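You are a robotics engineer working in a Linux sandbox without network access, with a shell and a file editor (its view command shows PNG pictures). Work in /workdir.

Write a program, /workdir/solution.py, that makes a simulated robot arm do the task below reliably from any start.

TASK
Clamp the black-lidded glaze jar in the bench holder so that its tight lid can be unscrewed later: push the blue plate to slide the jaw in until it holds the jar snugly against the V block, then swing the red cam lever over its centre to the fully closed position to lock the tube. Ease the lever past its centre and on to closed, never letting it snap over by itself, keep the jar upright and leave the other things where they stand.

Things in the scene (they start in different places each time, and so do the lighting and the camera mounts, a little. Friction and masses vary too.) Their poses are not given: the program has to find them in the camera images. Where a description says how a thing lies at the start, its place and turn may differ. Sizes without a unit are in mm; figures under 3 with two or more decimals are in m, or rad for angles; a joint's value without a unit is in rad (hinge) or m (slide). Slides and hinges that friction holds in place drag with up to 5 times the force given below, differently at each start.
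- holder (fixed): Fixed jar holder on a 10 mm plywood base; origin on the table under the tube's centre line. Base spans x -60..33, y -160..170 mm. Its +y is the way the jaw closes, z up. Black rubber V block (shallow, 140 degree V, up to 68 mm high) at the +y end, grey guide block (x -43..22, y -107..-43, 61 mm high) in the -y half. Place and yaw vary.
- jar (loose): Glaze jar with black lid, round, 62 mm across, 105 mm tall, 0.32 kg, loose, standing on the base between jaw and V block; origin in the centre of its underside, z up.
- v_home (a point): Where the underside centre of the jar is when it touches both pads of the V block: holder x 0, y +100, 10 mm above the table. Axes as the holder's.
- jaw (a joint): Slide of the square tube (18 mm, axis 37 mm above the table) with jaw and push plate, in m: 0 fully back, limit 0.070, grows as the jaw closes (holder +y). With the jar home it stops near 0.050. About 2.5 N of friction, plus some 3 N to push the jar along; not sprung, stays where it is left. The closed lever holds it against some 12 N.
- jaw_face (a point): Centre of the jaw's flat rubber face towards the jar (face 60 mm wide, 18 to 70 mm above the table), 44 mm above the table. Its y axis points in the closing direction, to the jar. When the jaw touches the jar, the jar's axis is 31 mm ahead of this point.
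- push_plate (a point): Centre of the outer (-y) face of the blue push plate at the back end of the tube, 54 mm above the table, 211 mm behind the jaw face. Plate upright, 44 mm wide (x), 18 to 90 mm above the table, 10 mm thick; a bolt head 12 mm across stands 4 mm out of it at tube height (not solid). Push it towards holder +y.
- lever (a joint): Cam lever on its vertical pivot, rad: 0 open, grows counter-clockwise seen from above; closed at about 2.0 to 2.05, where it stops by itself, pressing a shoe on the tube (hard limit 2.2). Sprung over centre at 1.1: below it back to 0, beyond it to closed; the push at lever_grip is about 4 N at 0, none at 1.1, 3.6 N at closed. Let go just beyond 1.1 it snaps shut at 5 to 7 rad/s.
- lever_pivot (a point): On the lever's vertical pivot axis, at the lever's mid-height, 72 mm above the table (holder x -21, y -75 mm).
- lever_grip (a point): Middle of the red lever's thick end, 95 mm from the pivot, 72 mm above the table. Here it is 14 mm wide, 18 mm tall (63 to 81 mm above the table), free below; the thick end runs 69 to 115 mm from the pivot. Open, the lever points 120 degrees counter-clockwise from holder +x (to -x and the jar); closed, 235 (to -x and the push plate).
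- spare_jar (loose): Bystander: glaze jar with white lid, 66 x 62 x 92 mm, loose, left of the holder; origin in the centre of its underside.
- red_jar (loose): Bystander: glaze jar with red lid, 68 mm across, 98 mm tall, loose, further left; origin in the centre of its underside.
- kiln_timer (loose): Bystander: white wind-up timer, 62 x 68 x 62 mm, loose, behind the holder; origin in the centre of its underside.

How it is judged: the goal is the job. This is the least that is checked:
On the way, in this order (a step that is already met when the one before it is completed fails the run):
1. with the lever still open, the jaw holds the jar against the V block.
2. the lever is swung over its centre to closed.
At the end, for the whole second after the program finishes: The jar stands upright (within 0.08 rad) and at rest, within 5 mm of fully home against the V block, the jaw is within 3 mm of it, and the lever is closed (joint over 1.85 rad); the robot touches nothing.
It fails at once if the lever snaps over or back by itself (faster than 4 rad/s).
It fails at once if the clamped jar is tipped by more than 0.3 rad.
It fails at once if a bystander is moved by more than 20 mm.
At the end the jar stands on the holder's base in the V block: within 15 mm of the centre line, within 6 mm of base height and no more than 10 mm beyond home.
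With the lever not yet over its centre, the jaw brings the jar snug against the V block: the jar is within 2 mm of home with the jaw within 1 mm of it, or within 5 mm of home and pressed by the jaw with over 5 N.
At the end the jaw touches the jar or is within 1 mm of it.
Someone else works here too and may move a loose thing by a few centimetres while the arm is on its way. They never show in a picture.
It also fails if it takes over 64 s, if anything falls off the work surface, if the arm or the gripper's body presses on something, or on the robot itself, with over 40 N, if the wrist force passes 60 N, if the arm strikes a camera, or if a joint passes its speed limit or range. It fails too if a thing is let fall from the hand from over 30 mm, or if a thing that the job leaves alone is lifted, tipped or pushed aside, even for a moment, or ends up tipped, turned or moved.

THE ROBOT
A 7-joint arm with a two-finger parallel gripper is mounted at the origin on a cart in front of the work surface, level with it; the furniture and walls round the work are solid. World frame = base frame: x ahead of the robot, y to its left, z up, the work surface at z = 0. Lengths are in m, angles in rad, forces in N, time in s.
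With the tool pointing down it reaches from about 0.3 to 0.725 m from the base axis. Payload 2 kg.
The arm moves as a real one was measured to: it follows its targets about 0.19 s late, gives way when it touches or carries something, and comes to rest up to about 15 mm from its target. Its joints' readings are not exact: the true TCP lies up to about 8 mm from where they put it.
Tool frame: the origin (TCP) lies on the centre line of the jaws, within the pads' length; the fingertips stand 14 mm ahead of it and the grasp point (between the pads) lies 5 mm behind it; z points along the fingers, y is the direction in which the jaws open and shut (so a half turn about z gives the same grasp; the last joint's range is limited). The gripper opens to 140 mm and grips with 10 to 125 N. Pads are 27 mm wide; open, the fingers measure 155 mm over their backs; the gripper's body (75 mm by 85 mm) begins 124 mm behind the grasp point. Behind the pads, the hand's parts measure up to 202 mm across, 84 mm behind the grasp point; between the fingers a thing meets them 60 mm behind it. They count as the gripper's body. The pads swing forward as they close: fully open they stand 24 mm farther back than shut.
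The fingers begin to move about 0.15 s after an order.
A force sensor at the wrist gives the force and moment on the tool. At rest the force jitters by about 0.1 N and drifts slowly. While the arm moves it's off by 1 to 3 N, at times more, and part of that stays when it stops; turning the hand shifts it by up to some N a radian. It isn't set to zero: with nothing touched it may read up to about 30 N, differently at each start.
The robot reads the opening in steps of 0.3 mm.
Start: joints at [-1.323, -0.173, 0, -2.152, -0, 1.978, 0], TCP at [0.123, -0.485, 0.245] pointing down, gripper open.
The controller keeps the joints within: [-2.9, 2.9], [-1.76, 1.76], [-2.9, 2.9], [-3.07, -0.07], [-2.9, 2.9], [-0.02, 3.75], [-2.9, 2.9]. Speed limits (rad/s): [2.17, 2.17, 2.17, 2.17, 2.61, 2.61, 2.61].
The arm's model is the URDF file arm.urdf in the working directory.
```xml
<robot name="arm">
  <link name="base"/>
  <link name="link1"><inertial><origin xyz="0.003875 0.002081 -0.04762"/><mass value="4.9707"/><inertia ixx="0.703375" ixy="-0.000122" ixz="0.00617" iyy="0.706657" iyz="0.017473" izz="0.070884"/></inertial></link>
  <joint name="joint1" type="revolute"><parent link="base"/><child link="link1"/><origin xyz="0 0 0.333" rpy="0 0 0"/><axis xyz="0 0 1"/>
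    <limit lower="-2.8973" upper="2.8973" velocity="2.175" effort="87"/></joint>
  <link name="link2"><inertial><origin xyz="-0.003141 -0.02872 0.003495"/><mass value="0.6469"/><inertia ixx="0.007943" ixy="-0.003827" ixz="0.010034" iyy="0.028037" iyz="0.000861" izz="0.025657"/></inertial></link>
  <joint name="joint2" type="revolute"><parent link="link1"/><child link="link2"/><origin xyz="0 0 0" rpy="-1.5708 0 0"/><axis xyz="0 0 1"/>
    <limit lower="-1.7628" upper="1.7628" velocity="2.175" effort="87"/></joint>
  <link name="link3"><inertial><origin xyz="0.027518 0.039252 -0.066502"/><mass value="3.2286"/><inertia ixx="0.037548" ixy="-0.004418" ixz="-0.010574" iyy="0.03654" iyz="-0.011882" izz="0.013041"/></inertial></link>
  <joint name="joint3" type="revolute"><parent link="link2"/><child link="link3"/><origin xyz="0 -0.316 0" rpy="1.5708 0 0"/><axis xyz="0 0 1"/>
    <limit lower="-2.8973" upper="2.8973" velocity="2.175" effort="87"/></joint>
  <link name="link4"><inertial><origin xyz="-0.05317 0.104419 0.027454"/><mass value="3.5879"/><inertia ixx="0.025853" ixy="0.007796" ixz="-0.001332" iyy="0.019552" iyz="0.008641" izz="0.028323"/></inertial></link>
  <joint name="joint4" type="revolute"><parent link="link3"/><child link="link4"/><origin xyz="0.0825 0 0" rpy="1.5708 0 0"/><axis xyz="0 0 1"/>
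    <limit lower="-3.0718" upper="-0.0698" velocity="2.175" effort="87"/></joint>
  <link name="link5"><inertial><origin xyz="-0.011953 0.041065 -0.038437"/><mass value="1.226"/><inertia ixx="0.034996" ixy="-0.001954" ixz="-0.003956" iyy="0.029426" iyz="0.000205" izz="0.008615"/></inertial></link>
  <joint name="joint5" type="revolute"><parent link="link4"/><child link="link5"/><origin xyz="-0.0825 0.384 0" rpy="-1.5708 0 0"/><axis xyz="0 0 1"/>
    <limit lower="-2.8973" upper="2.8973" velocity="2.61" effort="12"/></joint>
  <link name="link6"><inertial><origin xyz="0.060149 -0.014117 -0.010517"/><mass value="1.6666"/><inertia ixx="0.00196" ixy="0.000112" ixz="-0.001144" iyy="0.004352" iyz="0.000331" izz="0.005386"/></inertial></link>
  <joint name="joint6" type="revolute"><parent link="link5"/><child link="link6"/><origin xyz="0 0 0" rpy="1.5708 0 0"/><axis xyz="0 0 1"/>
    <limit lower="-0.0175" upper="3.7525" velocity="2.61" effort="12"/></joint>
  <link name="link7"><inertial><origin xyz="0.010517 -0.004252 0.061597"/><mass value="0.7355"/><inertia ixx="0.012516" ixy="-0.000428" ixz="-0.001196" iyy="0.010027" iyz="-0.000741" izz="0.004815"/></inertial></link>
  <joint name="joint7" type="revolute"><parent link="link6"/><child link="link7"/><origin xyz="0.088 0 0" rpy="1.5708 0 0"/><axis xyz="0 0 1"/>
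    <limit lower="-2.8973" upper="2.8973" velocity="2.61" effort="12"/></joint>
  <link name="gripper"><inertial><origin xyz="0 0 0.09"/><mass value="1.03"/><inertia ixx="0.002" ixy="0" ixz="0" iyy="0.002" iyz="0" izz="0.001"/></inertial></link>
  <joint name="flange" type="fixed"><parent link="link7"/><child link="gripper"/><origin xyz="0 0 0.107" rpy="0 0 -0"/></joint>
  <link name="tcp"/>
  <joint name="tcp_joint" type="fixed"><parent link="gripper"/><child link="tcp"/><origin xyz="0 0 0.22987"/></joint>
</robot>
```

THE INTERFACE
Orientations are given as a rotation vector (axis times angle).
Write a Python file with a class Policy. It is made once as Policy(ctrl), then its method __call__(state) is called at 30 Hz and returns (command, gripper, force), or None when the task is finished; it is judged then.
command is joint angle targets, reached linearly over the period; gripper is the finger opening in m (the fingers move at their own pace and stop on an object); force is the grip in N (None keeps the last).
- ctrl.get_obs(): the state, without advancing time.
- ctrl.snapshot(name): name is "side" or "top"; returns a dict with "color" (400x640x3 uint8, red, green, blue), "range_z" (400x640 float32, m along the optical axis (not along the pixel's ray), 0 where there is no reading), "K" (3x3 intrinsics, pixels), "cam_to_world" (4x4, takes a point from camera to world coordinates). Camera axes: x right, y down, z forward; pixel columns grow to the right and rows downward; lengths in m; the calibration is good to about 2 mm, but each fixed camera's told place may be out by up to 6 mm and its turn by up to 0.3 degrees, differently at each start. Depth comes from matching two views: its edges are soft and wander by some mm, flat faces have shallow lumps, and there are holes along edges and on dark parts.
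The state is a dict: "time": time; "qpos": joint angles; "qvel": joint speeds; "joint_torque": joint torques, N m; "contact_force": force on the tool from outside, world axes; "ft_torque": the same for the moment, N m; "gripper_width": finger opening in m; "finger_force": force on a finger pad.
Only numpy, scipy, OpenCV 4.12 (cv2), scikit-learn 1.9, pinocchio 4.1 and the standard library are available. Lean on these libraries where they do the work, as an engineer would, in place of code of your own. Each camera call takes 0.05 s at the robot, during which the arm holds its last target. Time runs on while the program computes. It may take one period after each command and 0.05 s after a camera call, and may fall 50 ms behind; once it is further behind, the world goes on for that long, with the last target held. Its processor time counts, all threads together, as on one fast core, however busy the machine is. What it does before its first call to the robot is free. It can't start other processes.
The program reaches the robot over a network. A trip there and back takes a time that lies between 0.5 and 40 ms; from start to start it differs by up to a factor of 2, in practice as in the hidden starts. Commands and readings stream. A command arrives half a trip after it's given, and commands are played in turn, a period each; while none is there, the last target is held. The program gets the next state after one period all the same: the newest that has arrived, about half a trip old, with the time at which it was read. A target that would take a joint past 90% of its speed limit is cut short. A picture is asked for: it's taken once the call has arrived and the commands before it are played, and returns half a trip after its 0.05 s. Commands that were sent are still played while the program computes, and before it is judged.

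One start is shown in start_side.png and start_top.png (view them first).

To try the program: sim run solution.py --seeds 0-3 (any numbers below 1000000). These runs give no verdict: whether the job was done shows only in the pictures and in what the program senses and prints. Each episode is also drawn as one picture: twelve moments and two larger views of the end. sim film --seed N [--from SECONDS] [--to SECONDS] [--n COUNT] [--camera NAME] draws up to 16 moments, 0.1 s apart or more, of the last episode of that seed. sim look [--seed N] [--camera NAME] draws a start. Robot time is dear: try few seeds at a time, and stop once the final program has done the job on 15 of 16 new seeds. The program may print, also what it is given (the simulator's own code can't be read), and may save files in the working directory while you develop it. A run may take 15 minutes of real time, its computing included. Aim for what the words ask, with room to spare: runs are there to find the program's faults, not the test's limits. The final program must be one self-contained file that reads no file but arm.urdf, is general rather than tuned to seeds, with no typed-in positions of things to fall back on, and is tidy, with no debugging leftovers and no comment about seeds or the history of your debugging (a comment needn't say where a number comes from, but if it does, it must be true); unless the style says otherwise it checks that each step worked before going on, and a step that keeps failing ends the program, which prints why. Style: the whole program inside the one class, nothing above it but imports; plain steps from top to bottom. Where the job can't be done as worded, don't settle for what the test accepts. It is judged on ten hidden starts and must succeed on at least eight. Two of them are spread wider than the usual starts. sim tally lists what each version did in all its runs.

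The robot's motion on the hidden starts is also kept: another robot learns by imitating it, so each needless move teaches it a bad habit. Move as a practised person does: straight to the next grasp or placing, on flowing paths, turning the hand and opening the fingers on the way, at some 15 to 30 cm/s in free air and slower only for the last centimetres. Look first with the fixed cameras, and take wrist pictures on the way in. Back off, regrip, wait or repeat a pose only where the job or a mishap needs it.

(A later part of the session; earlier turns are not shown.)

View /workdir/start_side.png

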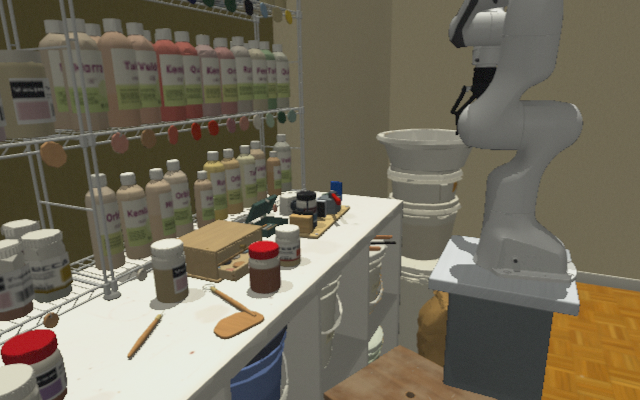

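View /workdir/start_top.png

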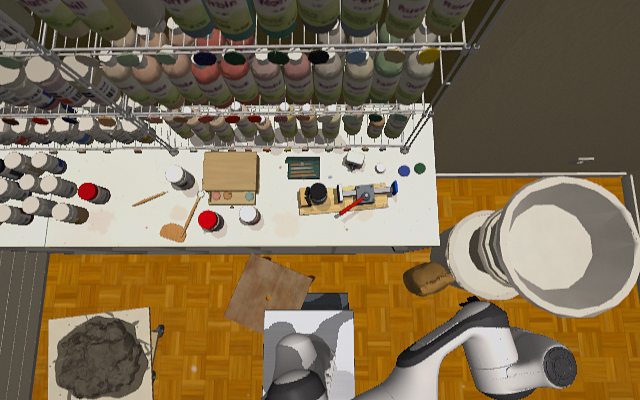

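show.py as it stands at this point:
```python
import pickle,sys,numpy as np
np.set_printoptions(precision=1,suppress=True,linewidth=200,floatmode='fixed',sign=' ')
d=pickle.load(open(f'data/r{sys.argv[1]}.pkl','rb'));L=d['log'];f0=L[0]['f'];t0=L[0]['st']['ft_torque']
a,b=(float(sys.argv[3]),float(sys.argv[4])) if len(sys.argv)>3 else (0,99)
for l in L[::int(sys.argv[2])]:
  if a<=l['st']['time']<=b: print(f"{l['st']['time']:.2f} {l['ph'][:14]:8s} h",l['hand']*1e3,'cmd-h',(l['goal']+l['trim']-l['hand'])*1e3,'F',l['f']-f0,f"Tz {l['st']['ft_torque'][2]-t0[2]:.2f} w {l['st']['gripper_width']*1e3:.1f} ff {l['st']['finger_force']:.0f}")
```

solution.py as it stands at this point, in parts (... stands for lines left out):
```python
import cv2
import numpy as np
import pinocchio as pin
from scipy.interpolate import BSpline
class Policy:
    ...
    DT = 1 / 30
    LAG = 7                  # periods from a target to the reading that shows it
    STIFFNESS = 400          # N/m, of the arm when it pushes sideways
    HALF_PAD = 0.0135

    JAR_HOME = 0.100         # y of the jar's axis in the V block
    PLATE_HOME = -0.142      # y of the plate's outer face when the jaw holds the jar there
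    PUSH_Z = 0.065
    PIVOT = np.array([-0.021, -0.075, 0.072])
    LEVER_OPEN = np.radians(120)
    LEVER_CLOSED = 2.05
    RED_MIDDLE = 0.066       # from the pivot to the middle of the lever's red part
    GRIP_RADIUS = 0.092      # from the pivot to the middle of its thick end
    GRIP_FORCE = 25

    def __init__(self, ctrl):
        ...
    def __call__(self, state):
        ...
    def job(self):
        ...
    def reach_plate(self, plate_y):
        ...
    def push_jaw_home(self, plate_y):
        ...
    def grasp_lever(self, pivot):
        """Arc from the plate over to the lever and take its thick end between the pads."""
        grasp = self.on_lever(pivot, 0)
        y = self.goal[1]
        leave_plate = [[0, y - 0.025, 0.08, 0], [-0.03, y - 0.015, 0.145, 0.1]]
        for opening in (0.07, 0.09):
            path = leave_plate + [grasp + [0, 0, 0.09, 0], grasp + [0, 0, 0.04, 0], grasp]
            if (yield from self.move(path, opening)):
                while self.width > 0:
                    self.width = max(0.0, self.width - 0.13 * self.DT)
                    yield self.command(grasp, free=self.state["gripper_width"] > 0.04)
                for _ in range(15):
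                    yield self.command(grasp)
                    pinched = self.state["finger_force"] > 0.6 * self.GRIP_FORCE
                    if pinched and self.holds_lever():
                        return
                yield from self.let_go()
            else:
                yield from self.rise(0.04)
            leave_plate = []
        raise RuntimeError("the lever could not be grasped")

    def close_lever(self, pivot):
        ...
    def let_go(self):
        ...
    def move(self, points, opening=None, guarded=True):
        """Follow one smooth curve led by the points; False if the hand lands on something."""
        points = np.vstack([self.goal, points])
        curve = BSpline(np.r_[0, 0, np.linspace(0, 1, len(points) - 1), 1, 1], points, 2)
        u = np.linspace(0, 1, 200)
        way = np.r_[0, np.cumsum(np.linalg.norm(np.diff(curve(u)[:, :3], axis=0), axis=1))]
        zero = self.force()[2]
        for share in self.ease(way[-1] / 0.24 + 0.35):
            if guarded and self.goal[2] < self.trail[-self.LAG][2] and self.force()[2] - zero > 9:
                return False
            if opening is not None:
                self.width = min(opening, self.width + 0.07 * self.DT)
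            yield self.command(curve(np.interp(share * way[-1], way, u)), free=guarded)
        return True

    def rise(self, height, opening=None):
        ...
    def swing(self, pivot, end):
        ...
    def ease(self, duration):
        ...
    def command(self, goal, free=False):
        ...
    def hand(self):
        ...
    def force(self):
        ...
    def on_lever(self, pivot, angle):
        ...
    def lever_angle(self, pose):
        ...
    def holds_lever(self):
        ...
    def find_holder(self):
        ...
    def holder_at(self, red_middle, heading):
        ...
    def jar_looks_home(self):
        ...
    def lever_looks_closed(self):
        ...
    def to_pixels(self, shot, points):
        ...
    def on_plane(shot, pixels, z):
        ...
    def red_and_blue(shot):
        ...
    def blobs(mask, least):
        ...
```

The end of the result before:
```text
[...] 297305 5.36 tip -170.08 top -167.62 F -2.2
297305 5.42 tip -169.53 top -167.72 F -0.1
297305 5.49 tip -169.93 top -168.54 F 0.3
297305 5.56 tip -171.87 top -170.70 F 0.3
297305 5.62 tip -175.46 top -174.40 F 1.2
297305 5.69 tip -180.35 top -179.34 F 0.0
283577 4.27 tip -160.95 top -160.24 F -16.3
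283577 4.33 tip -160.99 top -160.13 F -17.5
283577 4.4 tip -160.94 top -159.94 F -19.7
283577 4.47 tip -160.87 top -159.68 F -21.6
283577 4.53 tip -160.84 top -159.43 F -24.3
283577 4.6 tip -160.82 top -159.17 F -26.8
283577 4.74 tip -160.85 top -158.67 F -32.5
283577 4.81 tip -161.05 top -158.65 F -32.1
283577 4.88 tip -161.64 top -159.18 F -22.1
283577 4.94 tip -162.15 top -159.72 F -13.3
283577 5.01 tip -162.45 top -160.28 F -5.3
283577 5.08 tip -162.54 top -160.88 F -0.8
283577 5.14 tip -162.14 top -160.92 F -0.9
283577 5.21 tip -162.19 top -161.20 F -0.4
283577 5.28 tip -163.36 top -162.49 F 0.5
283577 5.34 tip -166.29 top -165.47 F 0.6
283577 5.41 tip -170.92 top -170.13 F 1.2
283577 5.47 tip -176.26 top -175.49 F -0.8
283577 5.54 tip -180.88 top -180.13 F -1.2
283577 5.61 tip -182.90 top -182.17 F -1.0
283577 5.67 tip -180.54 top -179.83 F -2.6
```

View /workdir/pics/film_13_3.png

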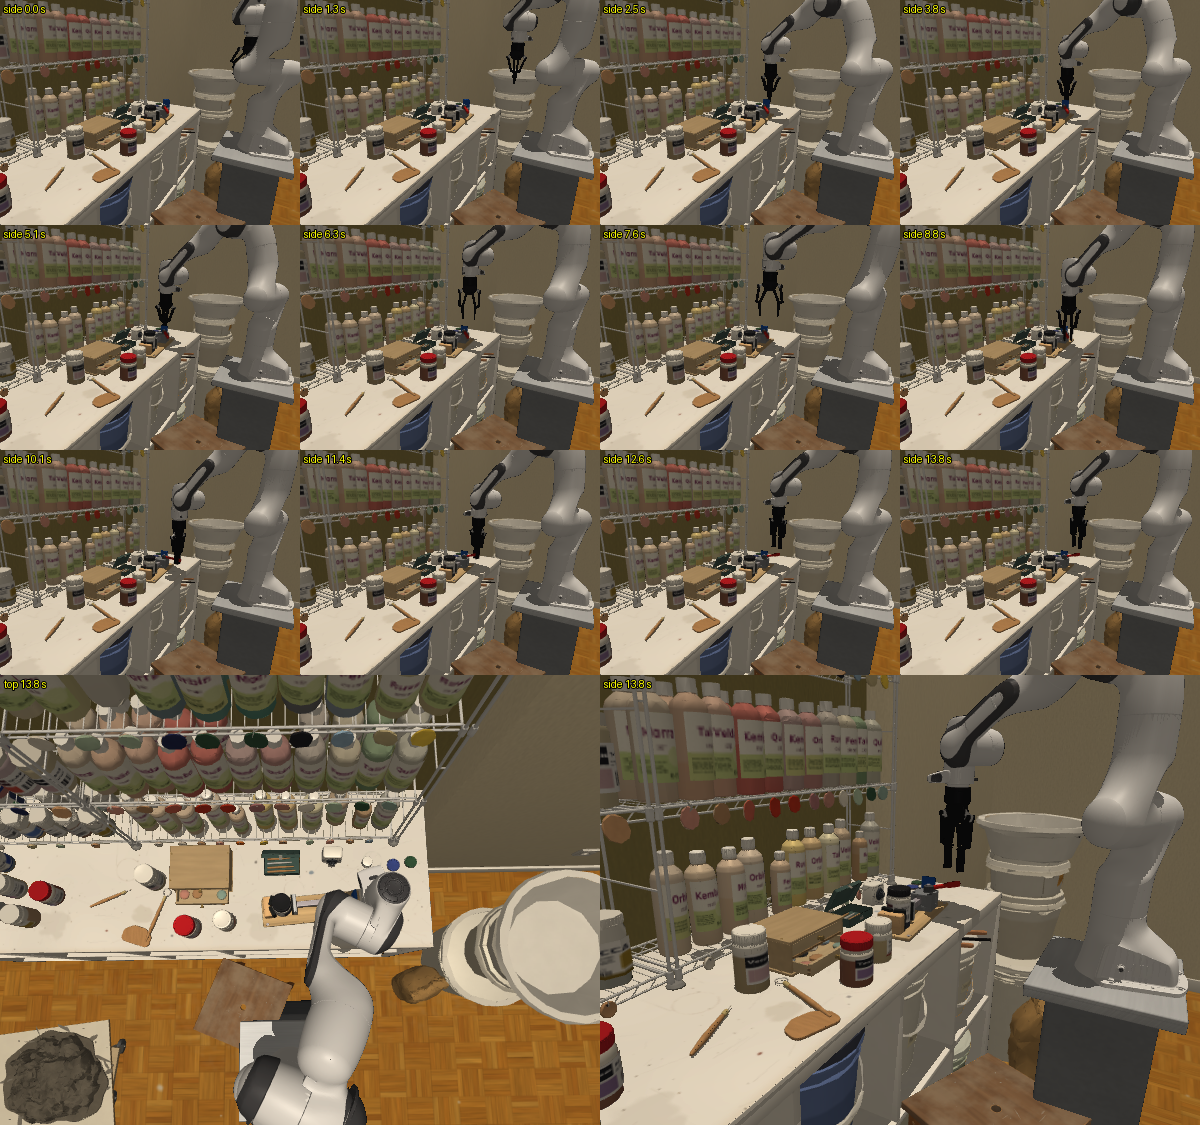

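```bash
cd /workdir; python - <<'E'
s=open('solution.py').read()
old=s[s.index("        zero = self.force()[2]\n"):s.index("            if opening is not None:")]
s=s.replace(old,'''        zero = self.force()[2]
        for share in self.ease(way[-1] / 0.23 + 0.5):
            sinking = self.goal[2] < self.trail[-self.LAG][2]
            if not sinking or self.hand()[2] > self.CLEAR_Z:
                zero += 0.2 * (self.force()[2] - zero)
            elif guarded and self.force()[2] - zero > 9:
                self.goal = self.hand()
                return False
''')
s=s.replace("    PUSH_Z = 0.065\n","    PUSH_Z = 0.067\n    CLEAR_Z = 0.125          # with the hand above this, the fingertips clear the holder\n")
s=s.replace("[-0.03, y - 0.015, 0.145, 0.1]","[-0.03, y - 0.015, 0.14, 0.1]").replace("grasp + [0, 0, 0.09, 0]","grasp + [0, 0, 0.08, 0]")
open('solution.py','w').write(s)
E
cat solution.py wrap.txt > t1.py; cat >> t1.py <<'E'
    def job(s):
        yield from super().job()
        s.width = 0
        yield from s.move([[-.05,-.2,.16,1],[0,-.19,.15,0],[0,-.19,.067,0]])
        for _ in range(15): yield s.command(s.goal)
        z = s.force()[1]; s.phase='re'
        while z - s.force()[1] < 30: yield s.command(s.goal+[0,.001,0,0])
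E
cat solution.py wrap.txt > t2.py; cat >> t2.py <<'E'
    def grasp_lever(s, pivot):
        yield from super().grasp_lever(pivot+[-.026,-.016,0])
E
sim run t1.py --seeds 3; sim run t2.py --seeds 2; python show.py 298827 3 13 30 | grep ' re '; python show.py 283577 3 6.4 10.5
```

```text
seed 3: ran (18.93 s)
  peaks (forces smoothed over 0.04 s; joint_speed as a share of its limit): {'wrist_N': 35.22, 'joint_speed': 0.78}
  printed:
    holder [ 0.527 -0.086  0.   ] 0.09 jar home True stroke err mm 1.0 offset mm 2.3
    The jar is clamped and the lever is closed.
    log 298827
seed 3 drawn, picture: /workdir/pics/film_14_3.png
1 run
seed 2: ran (14.33 s)
  peaks (forces smoothed over 0.04 s; joint_speed as a share of its limit): {'wrist_N': 37.68, 'joint_speed': 0.65}
  printed:
    holder [ 0.503 -0.036  0.   ] -0.08 jar home True stroke err mm 1.8 offset mm -4.6
    The jar is clamped and the lever is closed.
    log 283577
seed 2 drawn, picture: /workdir/pics/film_15_2.png
1 run
13.53 re       h [  -2.6 -191.4   54.0   29.3] cmd-h [  4.7   1.5  10.9 -31.4] F [-0.2 -0.3 -1.3] Tz 0.01 w 0.0 ff 0
13.63 re       h [  -1.2 -192.3   56.5   21.3] cmd-h [  2.8   5.6   8.9 -22.9] F [ 0.2 -0.0 -0.3] Tz 0.01 w 0.0 ff 0
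13.73 re       h [  -0.6 -192.7   57.9   17.9] cmd-h [  1.9   9.1   7.8 -19.2] F [-0.3 -0.4 -0.4] Tz 0.01 w 0.0 ff 0
13.83 re       h [  -0.2 -192.6   58.7   16.0] cmd-h [  1.2  12.2   7.3 -17.0] F [-0.0 -0.4 -0.1] Tz 0.01 w 0.0 ff 0
13.93 re       h [   0.7 -191.6   59.2   15.3] cmd-h [  0.0  14.3   7.0 -16.1] F [-0.4 -0.2 -0.3] Tz 0.01 w 0.0 ff 0
14.03 re       h [   1.7 -189.3   59.5   15.5] cmd-h [ -1.1  15.1   6.9 -16.1] F [-0.6  0.2 -0.2] Tz 0.01 w 0.0 ff 0
14.13 re       h [   2.1 -186.1   59.6   15.9] cmd-h [ -1.6  14.9   6.9 -16.3] F [-0.7  0.2 -0.4] Tz 0.01 w 0.0 ff 0
14.23 re       h [   2.0 -182.6   59.8   16.3] cmd-h [ -1.7  14.5   6.9 -16.6] F [-0.0 -0.4 -0.7] Tz 0.01 w 0.0 ff 0
14.33 re       h [   1.7 -179.2   60.0   16.5] cmd-h [ -1.4  14.1   6.7 -16.8] F [ 0.2 -0.1 -0.3] Tz 0.01 w 0.0 ff 0
14.43 re       h [   1.3 -176.0   60.3   16.6] cmd-h [ -1.1  13.9   6.5 -16.8] F [ 0.3  0.0 -0.4] Tz 0.02 w 0.0 ff 0
14.53 re       h [   0.8 -172.8   60.5   16.7] cmd-h [ -0.6  13.7   6.3 -16.8] F [-0.3  0.1 -0.3] Tz 0.00 w 0.0 ff 0
14.63 re       h [   0.4 -169.6   60.7   16.7] cmd-h [ -0.2  13.6   6.1 -16.8] F [-0.4 -0.3 -0.6] Tz -0.01 w 0.0 ff 0
14.73 re       h [  -0.1 -166.4   60.9   16.7] cmd-h [  0.2  13.4   6.0 -16.8] F [-0.4  0.2  0.0] Tz 0.02 w 0.0 ff 0
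14.83 re       h [  -0.4 -163.2   61.0   16.7] cmd-h [  0.5  13.2   5.9 -16.8] F [-0.5 -0.7 -0.2] Tz 0.01 w 0.0 ff 0
14.93 re       h [  -0.8 -160.0   61.1   16.8] cmd-h [  0.9  13.0   5.8 -16.8] F [-0.6 -0.3 -0.3] Tz 0.01 w 0.0 ff 0
15.03 re       h [  -1.0 -156.9   61.2   16.8] cmd-h [  1.0  12.9   5.7 -16.9] F [-0.5 -0.6 -0.9] Tz 0.00 w 0.0 ff 0
15.13 re       h [  -0.8 -154.1   61.3   16.6] cmd-h [  0.8  13.1   5.6 -16.6] F [-1.9 -5.9 -2.5] Tz 0.09 w -0.0 ff 4
15.23 re       h [  -1.0 -154.2   61.3   14.7] cmd-h [  1.0  16.2   5.6 -14.7] F [-0.9 -4.5 -1.4] Tz 0.04 w -0.0 ff 2
15.33 re       h [  -1.0 -154.1   61.3   12.9] cmd-h [  1.0  19.1   5.7 -12.9] F [-0.6 -4.5 -0.9] Tz 0.04 w -0.0 ff 2
15.43 re       h [  -1.0 -154.0   61.3   11.1] cmd-h [  1.0  22.0   5.6 -11.1] F [-0.8 -6.2 -1.2] Tz 0.05 w -0.0 ff 3
15.53 re       h [  -1.0 -153.8   61.4    9.3] cmd-h [ 1.1 24.8  5.6 -9.3] F [-0.8 -7.7 -1.7] Tz 0.03 w -0.0 ff 4
15.63 re       h [  -1.0 -153.7   61.4    7.5] cmd-h [ 1.1 27.7  5.6 -7.5] F [-0.9 -8.6 -1.5] Tz 0.02 w 0.0 ff 4
15.73 re       h [  -1.0 -153.6   61.4    6.0] cmd-h [ 1.1 30.6  5.6 -6.0] F [-0.7 -9.8 -2.0] Tz 0.03 w 0.0 ff 5
15.83 re       h [  -1.0 -153.5   61.4    4.9] cmd-h [ 1.0 33.5  5.6 -4.9] F [ -0.8 -11.0  -2.0] Tz 0.01 w 0.0 ff 5
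15.93 re       h [  -1.0 -153.4   61.5    4.0] cmd-h [ 1.0 36.4  5.5 -4.0] F [ -1.0 -12.4  -2.0] Tz 0.02 w 0.0 ff 6
16.03 re       h [  -0.9 -153.4   61.5    3.1] cmd-h [ 0.9 39.4  5.5 -3.1] F [ -1.3 -13.5  -2.5] Tz 0.03 w 0.0 ff 7
16.13 re       h [  -0.9 -153.4   61.6    2.6] cmd-h [ 0.9 42.4  5.4 -2.6] F [ -1.2 -14.7  -2.8] Tz 0.04 w 0.0 ff 7
16.23 re       h [  -0.8 -153.4   61.6    2.1] cmd-h [ 0.8 45.4  5.4 -2.1] F [ -1.1 -15.8  -2.4] Tz 0.04 w 0.0 ff 8
16.33 re       h [  -0.8 -153.4   61.7    1.7] cmd-h [ 0.8 48.4  5.3 -1.7] F [ -1.2 -16.8  -3.0] Tz 0.06 w 0.0 ff 8
16.43 re       h [  -0.7 -153.4   61.7    1.2] cmd-h [ 0.7 51.4  5.3 -1.2] F [ -1.7 -17.7  -3.0] Tz 0.04 w 0.0 ff 9
16.53 re       h [  -0.7 -153.4   61.8    0.7] cmd-h [ 0.7 54.4  5.2 -0.7] F [ -1.6 -18.9  -3.4] Tz 0.03 w 0.0 ff 9
16.63 re       h [  -0.6 -153.4   61.9    0.1] cmd-h [ 0.6 57.4  5.1 -0.1] F [ -1.8 -19.9  -3.6] Tz 0.02 w 0.0 ff 10
16.73 re       h [  -0.6 -153.4   61.9   -0.5] cmd-h [  0.6  60.4   5.1   0.5] F [ -1.6 -21.2  -4.0] Tz 0.03 w 0.0 ff 10
16.83 re       h [  -0.5 -153.4   62.0   -1.0] cmd-h [  0.5  63.4   5.0   1.0] F [ -1.6 -22.0  -4.4] Tz 0.02 w 0.0 ff 11
16.93 re       h [  -0.5 -153.4   62.0   -1.6] cmd-h [  0.5  66.4   5.0   1.6] F [ -1.8 -22.8  -4.2] Tz 0.02 w 0.0 ff 11
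17.03 re       h [  -0.5 -153.4   62.1   -2.2] cmd-h [  0.5  69.4   4.9   2.2] F [ -1.7 -24.1  -4.2] Tz 0.01 w 0.0 ff 12
17.13 re       h [  -0.4 -153.4   62.1   -2.9] cmd-h [  0.4  72.4   4.9   2.9] F [ -1.7 -25.2  -4.6] Tz 0.01 w 0.0 ff 13
17.23 re       h [  -0.4 -153.4   62.2   -3.5] cmd-h [  0.4  75.4   4.8   3.5] F [ -1.4 -26.5  -4.7] Tz -0.01 w 0.0 ff 13
17.33 re       h [  -0.3 -153.4   62.2   -4.2] cmd-h [  0.3  78.4   4.8   4.2] F [ -1.6 -27.6  -5.0] Tz -0.01 w 0.0 ff 14
17.43 re       h [  -0.3 -153.3   62.3   -4.8] cmd-h [  0.3  81.3   4.7   4.8] F [ -2.0 -28.6  -5.0] Tz -0.02 w 0.0 ff 14
17.53 re       h [  -0.2 -153.3   62.3   -5.5] cmd-h [  0.2  84.3   4.7   5.5] F [ -1.9 -29.9  -5.4] Tz -0.03 w 0.0 ff 15
6.44 grasp_lever/gr h [-63.1 -75.1 144.2 349.0] cmd-h [-34.1  55.3  -6.1 156.6] F [ 0.8  1.4  0.5] Tz 0.02 w 70.0 ff 0
6.54 grasp_lever/gr h [-76.7 -50.4 141.3 410.1] cmd-h [-23.4  38.2 -19.0 121.5] F [ 1.7  0.2  0.1] Tz 0.01 w 70.0 ff 0
6.64 grasp_lever/gr h [-88.8 -30.1 137.1 465.7] cmd-h [ -9.3  16.2 -32.7  65.9] F [-1.6  0.3 -0.4] Tz 0.01 w 70.0 ff 0
6.74 grasp_lever/gr h [-95.7 -17.3 128.4 501.5] cmd-h [ -0.4   3.0 -39.3  30.1] F [ 0.8  2.0  0.7] Tz 0.01 w 70.0 ff 0
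6.84 grasp_lever/gr h [-99.4 -14.1 114.9 515.7] cmd-h [  5.6  -0.9 -39.1  15.9] F [ 0.7  0.3  0.7] Tz -0.00 w 70.0 ff 0
6.94 grasp_lever/gr h [-101.0  -14.6   99.9  520.8] cmd-h [  9.7  -1.1 -33.7  10.3] F [ 0.2  0.3  0.6] Tz 0.00 w 70.0 ff 0
7.04 grasp_lever/gr h [-99.8 -14.4  93.2 525.9] cmd-h [ 2.2  0.1 -2.7  3.4] F [-16.3  -3.4  27.2] Tz 0.06 w 70.0 ff 13
7.14 grasp_lever/gr h [-100.3  -14.8   93.5  527.5] cmd-h [ 2.2  0.6  2.7  0.5] F [-9.8 -0.0 19.3] Tz 0.13 w 70.0 ff 10
7.24 grasp_lever/gr h [-100.6  -15.1   94.1  526.6] cmd-h [  2.2   0.9  10.4   0.3] F [-0.0  0.6  1.7] Tz 0.04 w 70.0 ff 1
7.34 grasp_lever/gr h [-100.6  -15.1   94.2  526.6] cmd-h [ 1.8  0.9 19.6 -0.5] F [-0.7  0.1  0.1] Tz 0.01 w 70.0 ff 0
7.44 grasp_lever/gr h [-99.8 -15.1  95.5 526.6] cmd-h [ 0.9  0.9 26.9 -1.1] F [-0.0 -0.4 -0.5] Tz -0.01 w 70.0 ff 0
7.54 grasp_lever/gr h [-99.2 -15.2 100.2 526.5] cmd-h [ 0.0  1.0 28.6 -1.4] F [-0.1 -0.1 -0.6] Tz 0.01 w 70.0 ff 0
7.64 grasp_lever/gr h [-98.4 -15.4 108.1 526.2] cmd-h [-0.9  1.1 23.3 -1.6] F [ 0.3 -0.4  0.1] Tz -0.00 w 70.0 ff 0
7.74 grasp_lever/gr h [-97.6 -15.5 116.5 526.0] cmd-h [-0.9  1.2 21.4 -2.4] F [ 0.2 -0.3 -0.1] Tz 0.01 w 70.0 ff 0
7.84 grasp_lever/gr h [-97.4 -15.6 122.9 525.8] cmd-h [ 3.0  0.4 16.9 -2.8] F [-0.6 -1.2 -0.3] Tz -0.03 w 70.0 ff 0
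7.94 grasp_lever/gr h [-97.5 -15.6 128.3 525.6] cmd-h [ 3.3  0.6  0.2 -3.2] F [-0.9 -0.3 -0.0] Tz 0.01 w 76.6 ff 0
8.04 grasp_lever/gr h [-95.3 -15.8 132.3 525.3] cmd-h [  1.2   0.8 -17.6  -3.2] F [ 0.7  0.4  1.2] Tz -0.01 w 83.6 ff 0
8.14 grasp_lever/gr h [-96.0 -15.9 130.9 525.1] cmd-h [  2.8   0.6 -32.2  -3.1] F [-0.1 -0.0  1.3] Tz -0.00 w 89.7 ff 0
8.24 grasp_lever/gr h [-96.8 -15.8 124.2 525.2] cmd-h [  4.8   0.4 -42.1  -3.3] F [-0.1  0.2  0.9] Tz 0.01 w 90.0 ff 0
8.34 grasp_lever/gr h [-96.6 -15.7 111.5 525.5] cmd-h [  5.5   0.1 -43.3  -3.8] F [-0.1  0.1  1.1] Tz -0.00 w 90.0 ff 0
8.44 grasp_lever/gr h [-96.5 -15.5  95.2 525.7] cmd-h [  6.0  -0.3 -34.7  -4.3] F [ 1.0 -1.1 -0.2] Tz 0.01 w 90.0 ff 0
8.54 grasp_lever/gr h [-96.7 -15.4  78.8 525.8] cmd-h [  6.7  -0.5 -19.3  -4.5] F [ 1.0  0.2 -1.0] Tz 0.01 w 90.0 ff 0
8.64 grasp_lever/gr h [-96.9 -15.5  66.1 525.5] cmd-h [ 7.4 -0.6 -5.3 -4.3] F [ 1.0 -0.7 -1.2] Tz 0.00 w 90.0 ff 0
8.74 grasp_lever/gr h [-96.9 -15.7  59.1 524.9] cmd-h [ 7.8 -0.5  4.4 -3.6] F [ 0.9 -0.1 -1.6] Tz 0.00 w 82.7 ff 0
8.84 grasp_lever/gr h [-93.0 -14.2  58.9 524.9] cmd-h [ 3.5 -2.1  7.5 -3.5] F [ 2.5  4.1 -0.4] Tz 0.10 w 69.6 ff 2
8.94 grasp_lever/gr h [-90.1 -12.6  60.4 527.7] cmd-h [-0.8 -4.6  7.7 -6.8] F [ 2.6  5.3 -1.7] Tz 0.12 w 56.6 ff 3
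9.04 grasp_lever/gr h [-88.3 -11.5  61.6 528.6] cmd-h [-4.4 -6.7  7.5 -8.6] F [ 2.4  5.3 -0.6] Tz 0.14 w 43.6 ff 3
9.14 grasp_lever/gr h [-87.4 -11.2  62.4 528.2] cmd-h [-5.3 -6.4  6.0 -7.4] F [ 3.5  3.9 -1.5] Tz 0.12 w 30.5 ff 3
9.24 grasp_lever/gr h [-86.9 -11.5  62.9 527.9] cmd-h [-5.9 -5.8  5.0 -6.4] F [ 6.0  7.6 -3.6] Tz 0.53 w 19.1 ff 24
9.34 close_lever/sw h [-86.1 -10.8  63.1 530.9] cmd-h [18.9  9.5  4.4 -3.7] F [ 7.0  5.2 -7.4] Tz 0.42 w 18.8 ff 22
9.44 close_lever/sw h [-85.6 -10.3  63.2 532.0] cmd-h [ 16.2   8.1   4.0  21.9] F [ 4.2  3.1 -8.4] Tz 0.33 w 18.8 ff 21
9.54 close_lever/sw h [-78.7  -5.5  63.1 543.4] cmd-h [  5.7   1.1   3.8  57.6] F [ 6.8  2.5 -7.8] Tz 0.29 w 15.9 ff 22
9.64 close_lever/sw h [-71.0  -1.3  63.0 556.3] cmd-h [ -6.8  -6.5   3.7 110.1] F [ 6.8  1.8 -4.3] Tz 0.12 w 13.4 ff 24
9.74 close_lever/sw h [-71.0  -1.4  63.0 572.8] cmd-h [-12.6 -11.2   3.6 175.1] F [-0.7  0.7  0.8] Tz -0.49 w 13.4 ff 25
9.84 close_lever/sw h [-74.0  -3.5  62.9 615.9] cmd-h [-15.7 -15.3   3.5 227.5] F [-2.8  1.2  3.5] Tz -0.61 w 13.4 ff 25
9.94 close_lever/sw h [-78.7  -7.1  62.9 681.9] cmd-h [-17.1 -19.3   3.4 269.1] F [-3.6  1.1  3.5] Tz -0.62 w 13.4 ff 26
10.04 close_lever/sw h [-84.6 -12.3  62.9 766.9] cmd-h [-17.0 -23.2   3.4 301.3] F [-3.9  2.8  4.9] Tz -0.57 w 13.4 ff 26
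10.14 close_lever/sw h [-91.0 -19.1  62.9 867.4] cmd-h [-15.5 -26.7   3.3 325.9] F [-3.5  2.4  3.0] Tz -0.51 w 13.4 ff 25
10.24 close_lever/sw h [-97.4 -27.5  62.9 980.7] cmd-h [-12.8 -29.8   3.3 343.3] F [-3.9  1.0  3.4] Tz -0.41 w 13.4 ff 25
10.34 close_lever/sw h [-103.1  -37.3   62.9 1103.2] cmd-h [ -9.3 -32.1   3.2 354.9] F [-2.7  2.5  2.6] Tz -0.32 w 13.4 ff 25
10.44 close_lever/sw h [-107.8  -48.3   62.9 1233.0] cmd-h [ -5.2 -33.5   3.2 360.7] F [-2.5  2.3  1.3] Tz -0.23 w 13.4 ff 25
```

```bash
cd /workdir; sim run solution.py --seeds 100-105; cat > ends.py <<'E'
import cv2,glob,sys,numpy as np
ims=[]
for s in range(int(sys.argv[1]),int(sys.argv[2])+1):
    f=max(glob.glob(f'pics/film_*_{s}.png'),key=lambda x:int(x.split('_')[1]));im=cv2.imread(f)
    t=np.hstack([cv2.resize(im[820:970,150:430],None,fx=2,fy=2,interpolation=cv2.INTER_CUBIC),cv2.resize(im[840:990,800:1000],None,fx=2,fy=2,interpolation=cv2.INTER_CUBIC)]);cv2.putText(t,str(s),(5,290),0,1,(0,255,0),2);ims.append(t)
cv2.imwrite('a.png',np.vstack([np.hstack(ims[k:k+2]) for k in range(0,len(ims),2)]))
E
python ends.py 100 105
```

View /workdir/a.png

```text
seed 100: ran (13.07 s)
  peaks (forces smoothed over 0.04 s; joint_speed as a share of its limit): {'wrist_N': 32.62, 'joint_speed': 0.62}
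  printed:
    The jar is clamped and the lever is closed.
seed 101: ran (12.92 s)
  peaks (forces smoothed over 0.04 s; joint_speed as a share of its limit): {'wrist_N': 33.2, 'joint_speed': 0.6}
  printed:
    The jar is clamped and the lever is closed.
seed 102: ran (7.47 s)
  peaks (forces smoothed over 0.04 s; joint_speed as a share of its limit): {'wrist_N': 45.67, 'joint_speed': 0.26}
  printed:
    Stopped: the jaw does not bring the jar home against the V block
seed 103: ran (12.75 s)
  peaks (forces smoothed over 0.04 s; joint_speed as a share of its limit): {'wrist_N': 33.53, 'joint_speed': 0.6}
  printed:
    The jar is clamped and the lever is closed.
seed 104: ran (12.77 s)
  peaks (forces smoothed over 0.04 s; joint_speed as a share of its limit): {'wrist_N': 32.52, 'joint_speed': 0.61}
  printed:
    The jar is clamped and the lever is closed.
seed 105: ran (12.78 s)
  peaks (forces smoothed over 0.04 s; joint_speed as a share of its limit): {'wrist_N': 32.99, 'joint_speed': 0.63}
  printed:
    The jar is clamped and the lever is closed.
seed 100 drawn, picture: /workdir/pics/film_21_100.png
seed 101 drawn, picture: /workdir/pics/film_21_101.png
seed 102 drawn, picture: /workdir/pics/film_21_102.png
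seed 103 drawn, picture: /workdir/pics/film_21_103.png
seed 104 drawn, picture: /workdir/pics/film_21_104.png
seed 105 drawn, picture: /workdir/pics/film_21_105.png
6 run
```

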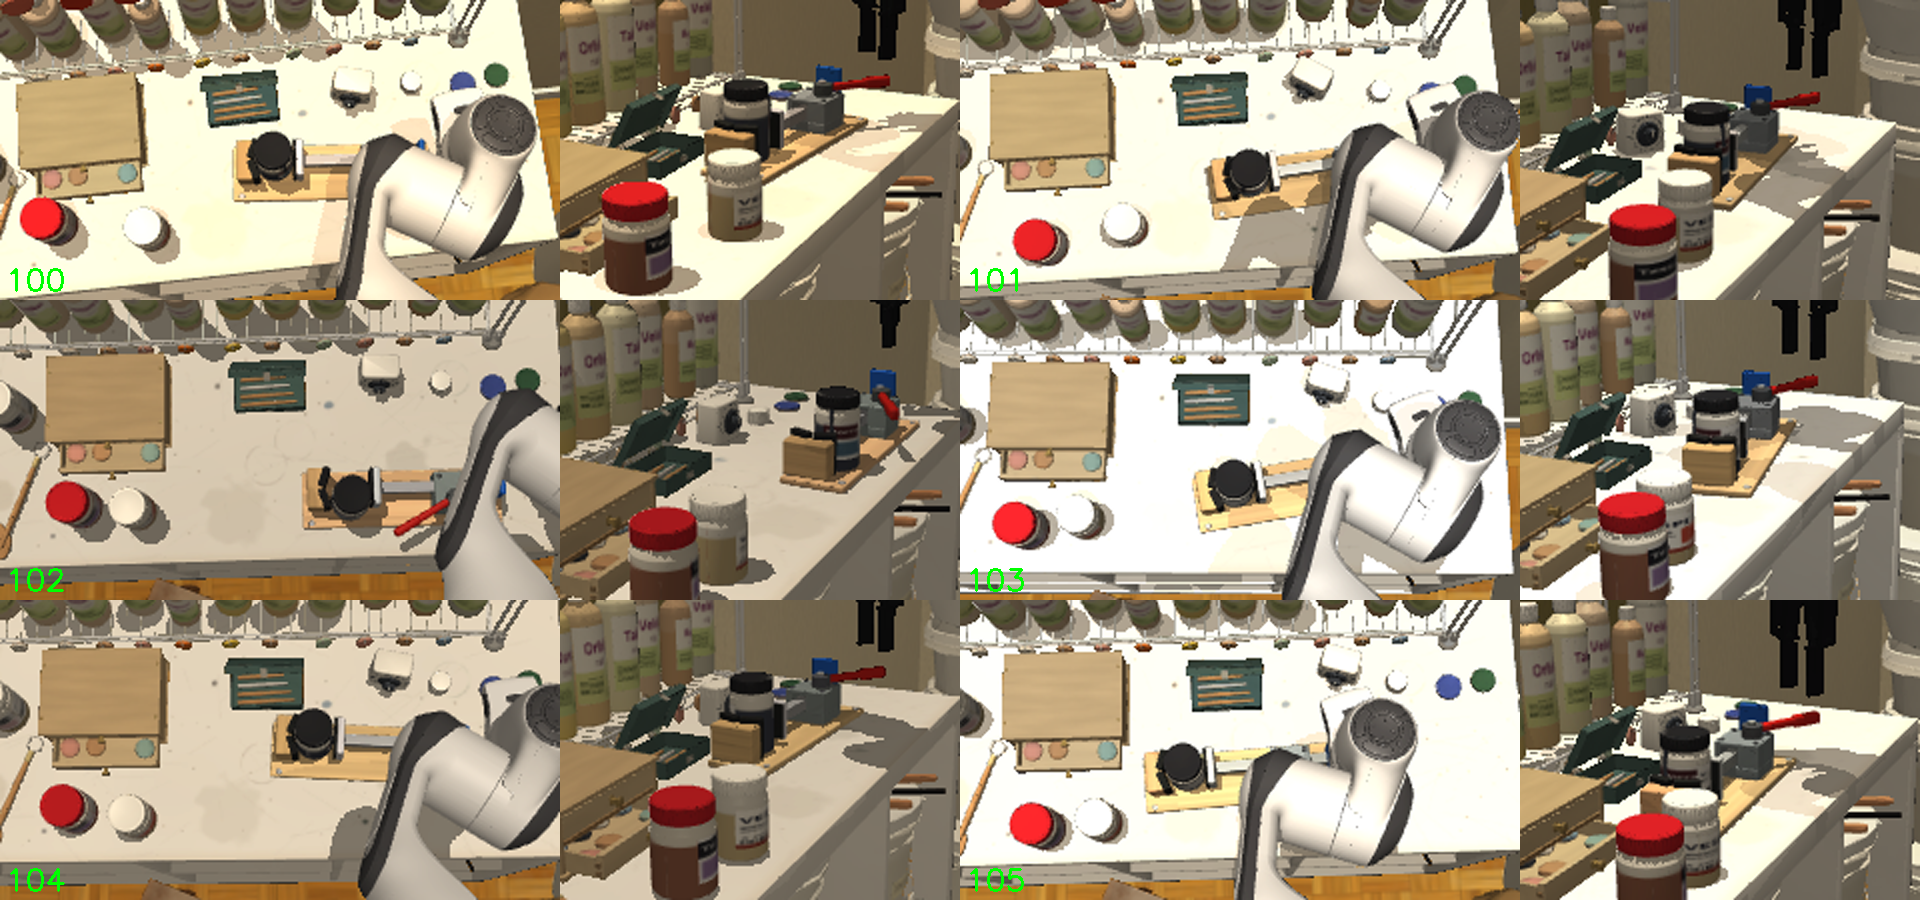

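```bash
cd /workdir; sim film --seed 102 --from 0 --to 4.5 --n 16 --camera top; cp "$(ls -t pics/*.png | head -1)" a.png
```

View /workdir/a.png

```text
picture: /workdir/pics/part_0_102.png
```

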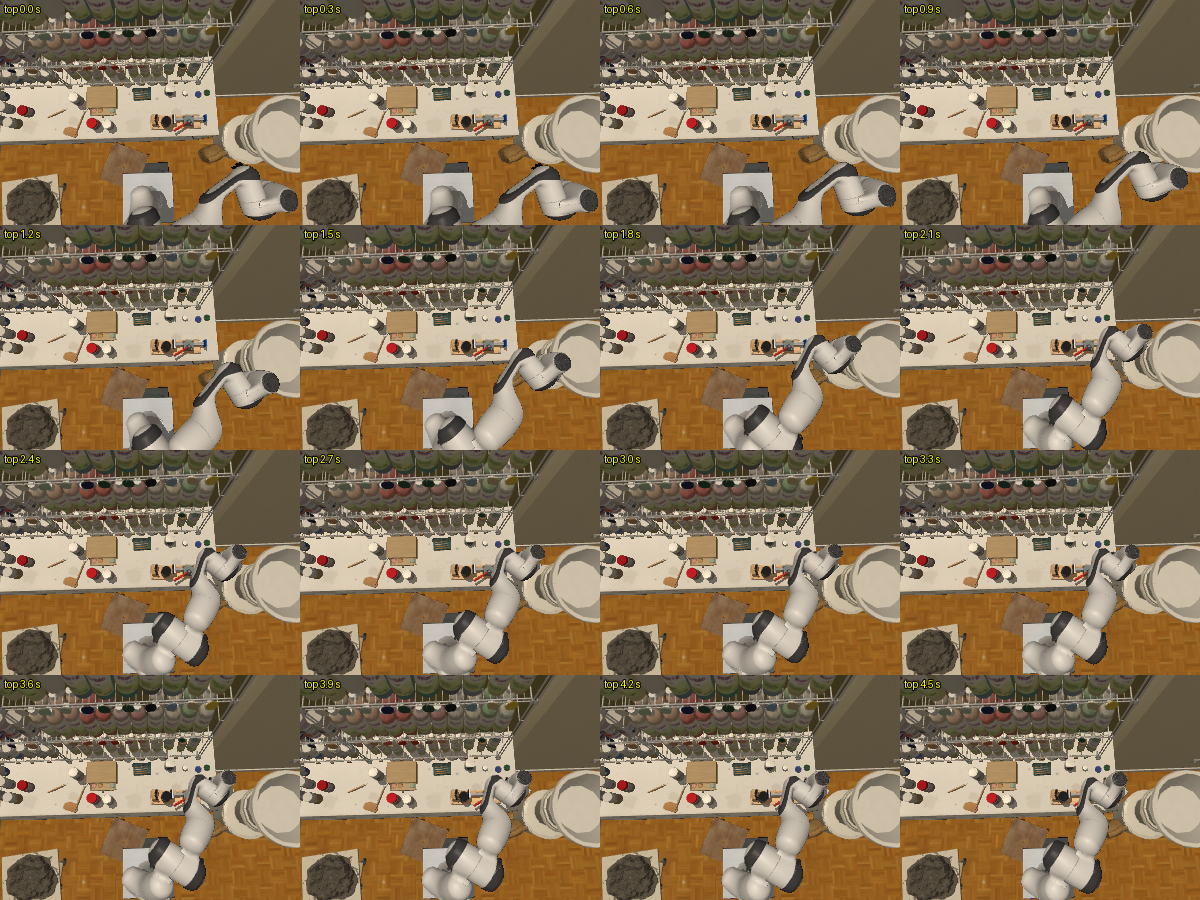

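```bash
cd /workdir; python - <<'E'
import cv2,numpy as np
im=cv2.imread('pics/part_0_102.png')
cv2.imwrite('a.png',np.vstack([np.hstack([cv2.resize(im[r*225+105:r*225+140,c*300+145:c*300+215],None,fx=6,fy=6,interpolation=cv2.INTER_CUBIC) for c in range(4)]) for r in range(4)]))
E
```

View /workdir/a.png

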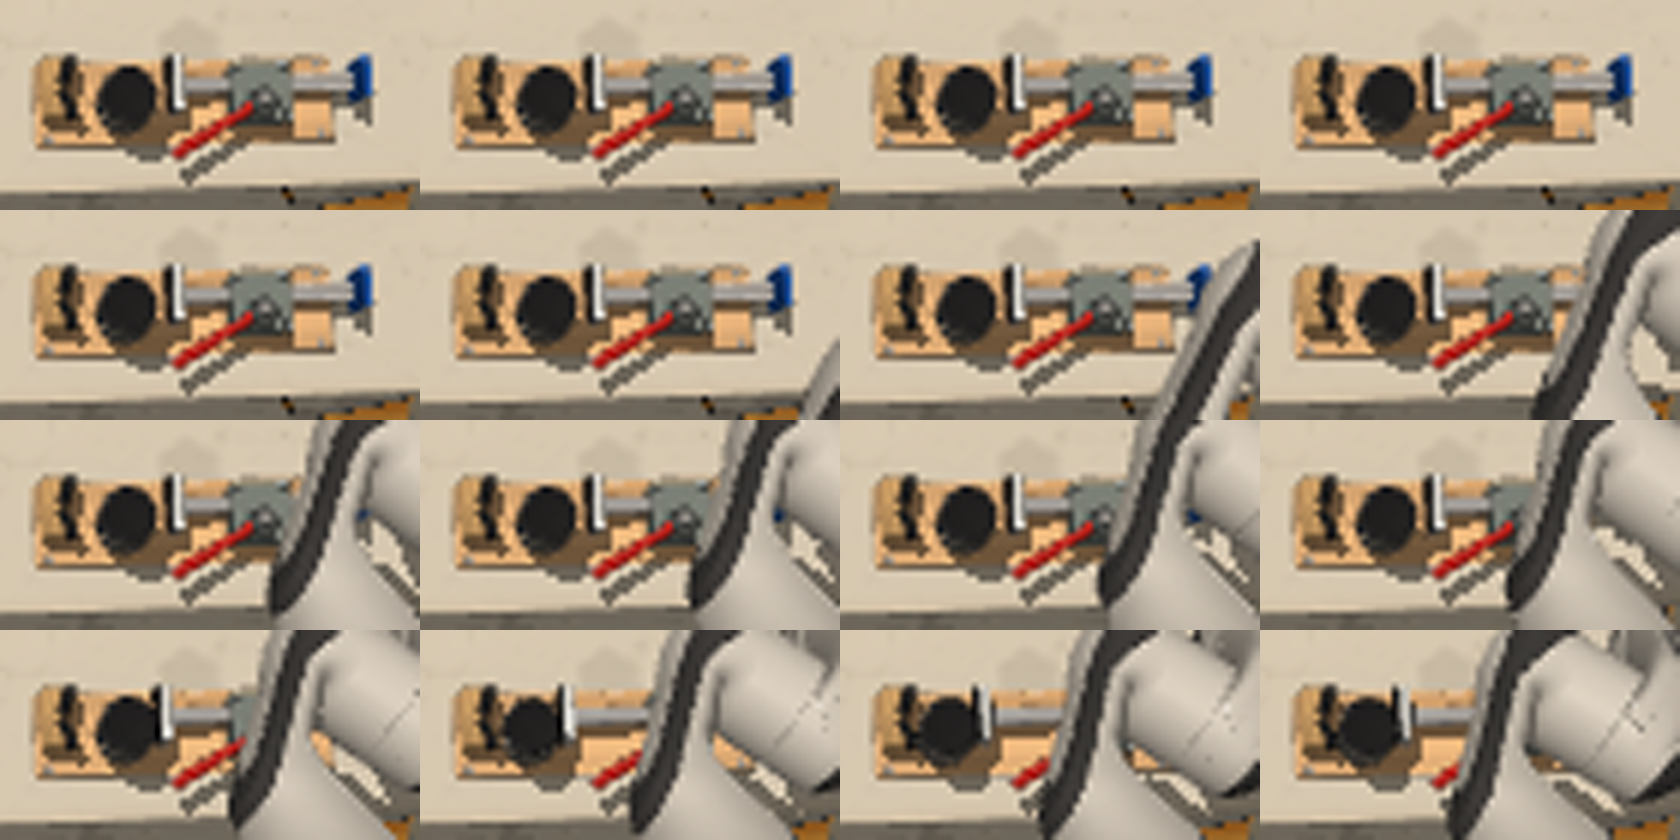

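```bash
cd /workdir; mkdir -p looks; for s in 102 $(seq 200 239); do f=$(sim look --seed $s --camera top | grep -o '/workdir.*png'); cp $f looks/$s.png; done
cat > survey.py <<'E'
import numpy as np,pickle,glob,cv2,sys,pinocchio as pin
from solution import Policy
def jar(p,shot):
    x, y = np.mgrid[-80:81, 10:171] * 0.001
    plan = cv2.remap(shot["color"], p.to_pixels(shot, np.dstack([x, y, np.full(x.shape, 0.115)])), None, cv2.INTER_LINEAR)
    light = np.log(plan.max(2) + 5.0);light = np.minimum(light, np.percentile(light, 5) + 0.5)
    radius = np.hypot(*np.mgrid[-32:33, -32:33]);lid, rim = radius <= 28, (radius > 29) & (radius < 32)
    sc = cv2.filter2D(light, -1, rim / rim.sum() - lid / lid.sum());b=sc.argmax();return round(x.flat[b]*1e3),round(y.flat[b]*1e3),round(float(sc.max()),2)
if len(sys.argv)>1:
  for k in sys.argv[1:]:
    d=pickle.load(open(f'data/r{k}.pkl','rb'));p=Policy(None);p.holder=pin.SE3(d['H']);print(k,[(round(t,1),jar(p,s)) for n,t,s in d['shots'] if n=='top'])
else:
  ref=pickle.load(open('data/s298827.pkl','rb'))['top']
  class C:
    def snapshot(s,n): return ref
  for f in sorted(glob.glob('looks/*.png')):
    ref['color']=cv2.imread(f)[...,::-1].copy();p=Policy(C())
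    try: p.holder,py=p.find_holder();print(f,p.holder.translation.round(3),round(pin.rpy.matrixToRpy(p.holder.rotation)[2],2),round(py,3),jar(p,ref))
    except RuntimeError as e: print(f,e)
E
python survey.py; cat solution.py wrap.txt > dev.py; sim run dev.py --seeds 5; python survey.py 273914 283577 298827 297305
```

```text
looks/102.png [ 0.491 -0.219  0.   ] 0.01 -0.188 (-21, 73, 0.37)
looks/200.png [ 0.521 -0.033  0.   ] -0.08 -0.189 (-2, 82, 0.43)
looks/201.png [ 0.545 -0.122  0.   ] 0.14 -0.18 (-2, 91, 0.45)
looks/202.png [ 0.548 -0.152  0.   ] 0.1 -0.178 (-1, 86, 0.44)
looks/203.png [ 0.545 -0.186  0.   ] 0.02 -0.19 (-3, 94, 0.46)
looks/204.png [ 0.529 -0.038  0.   ] -0.06 -0.192 (-2, 94, 0.35)
looks/205.png [ 0.531 -0.275  0.   ] -0.04 -0.184 (-4, 93, 0.44)
looks/206.png [ 0.547 -0.059  0.   ] 0.11 -0.176 (-1, 91, 0.35)
looks/207.png [ 0.525 -0.125  0.   ] -0.01 -0.182 (-3, 91, 0.41)
looks/208.png [ 0.534 -0.115  0.   ] 0.05 -0.176 (1, 84, 0.44)
looks/209.png [ 0.442 -0.141  0.   ] -0.16 -0.18 (1, 86, 0.35)
looks/210.png [ 0.52  -0.129  0.   ] 0.1 -0.175 (-2, 91, 0.44)
looks/211.png [ 0.469 -0.101  0.   ] 0.08 -0.186 (-2, 84, 0.46)
looks/212.png [ 0.522 -0.096  0.   ] 0.15 -0.18 (0, 85, 0.32)
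looks/213.png [ 0.518 -0.051  0.   ] 0.01 -0.182 (-5, 86, 0.32)
looks/214.png [ 0.516 -0.237  0.   ] 0.22 -0.198 (-2, 91, 0.33)
looks/215.png [ 0.548 -0.145  0.   ] 0.15 -0.19 (-2, 95, 0.39)
looks/216.png [ 0.548 -0.18   0.   ] 0.06 -0.185 (-4, 84, 0.46)
looks/217.png [0.506 0.014 0.   ] 0.1 -0.179 (-1, 91, 0.34)
looks/218.png [ 0.485 -0.14   0.   ] 0.1 -0.183 (-6, 93, 0.42)
looks/219.png [ 0.486 -0.217  0.   ] 0.2 -0.19 (-4, 90, 0.3)
looks/220.png [ 0.504 -0.104  0.   ] 0.21 -0.191 (1, 92, 0.31)
looks/221.png [ 0.522 -0.16   0.   ] 0.14 -0.18 (-3, 82, 0.39)
looks/222.png [ 0.495 -0.079  0.   ] 0.19 -0.195 (0, 90, 0.35)
looks/223.png [ 0.52  -0.201  0.   ] -0.09 -0.173 (-4, 88, 0.45)
looks/224.png [ 0.495 -0.245  0.   ] -0.14 -0.182 (1, 88, 0.35)
looks/225.png [ 0.513 -0.059  0.   ] -0.05 -0.191 (1, 86, 0.41)
looks/226.png [ 0.529 -0.054  0.   ] 0.15 -0.185 (-4, 90, 0.38)
looks/227.png [ 0.518 -0.203  0.   ] 0.08 -0.177 (1, 85, 0.38)
looks/228.png [ 0.492 -0.156  0.   ] -0.03 -0.193 (3, 84, 0.36)
looks/229.png [ 0.493 -0.172  0.   ] 0.03 -0.194 (-1, 89, 0.43)
looks/230.png [ 0.496 -0.124  0.   ] 0.22 -0.192 (0, 90, 0.44)
looks/231.png [ 0.518 -0.086  0.   ] 0.07 -0.18 (-3, 94, 0.36)
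looks/232.png [ 0.516 -0.168  0.   ] -0.04 -0.179 (-3, 89, 0.45)
looks/233.png [ 0.52  -0.161  0.   ] 0.05 -0.181 (-1, 90, 0.42)
looks/234.png [ 0.554 -0.166  0.   ] 0.01 -0.179 (-3, 90, 0.43)
looks/235.png [ 0.455 -0.133  0.   ] -0.1 -0.184 (0, 90, 0.38)
looks/236.png [ 0.476 -0.043  0.   ] 0.15 -0.185 (-2, 82, 0.43)
looks/237.png [ 0.471 -0.147  0.   ] 0.14 -0.193 (-3, 89, 0.41)
looks/238.png [ 0.501 -0.104  0.   ] 0.09 -0.19 (-1, 92, 0.45)
looks/239.png [ 0.549 -0.15   0.   ] -0.01 -0.191 (-6, 94, 0.28)
seed 5: ran (13.06 s)
  peaks (forces smoothed over 0.04 s; joint_speed as a share of its limit): {'wrist_N': 33.08, 'joint_speed': 0.62}
  printed:
    holder [ 0.564 -0.084  0.   ] -0.01 jar home True stroke err mm -0.9 offset mm -5.1
    The jar is clamped and the lever is closed.
    log 273914
seed 5 drawn, picture: /workdir/pics/film_22_5.png
1 run
273914 [(0.1, (-6, 84, 0.42)), (5.3, (-7, 95, 0.24))]
283577 [(0.1, (-5, 85, 0.38)), (5.0, (-5, 97, 0.34))]
298827 [(0.1, (-4, 91, 0.4)), (5.3, (-3, 101, 0.33))]
297305 [(0.1, (-2, 90, 0.44)), (5.0, (-3, 99, 0.28))]
```

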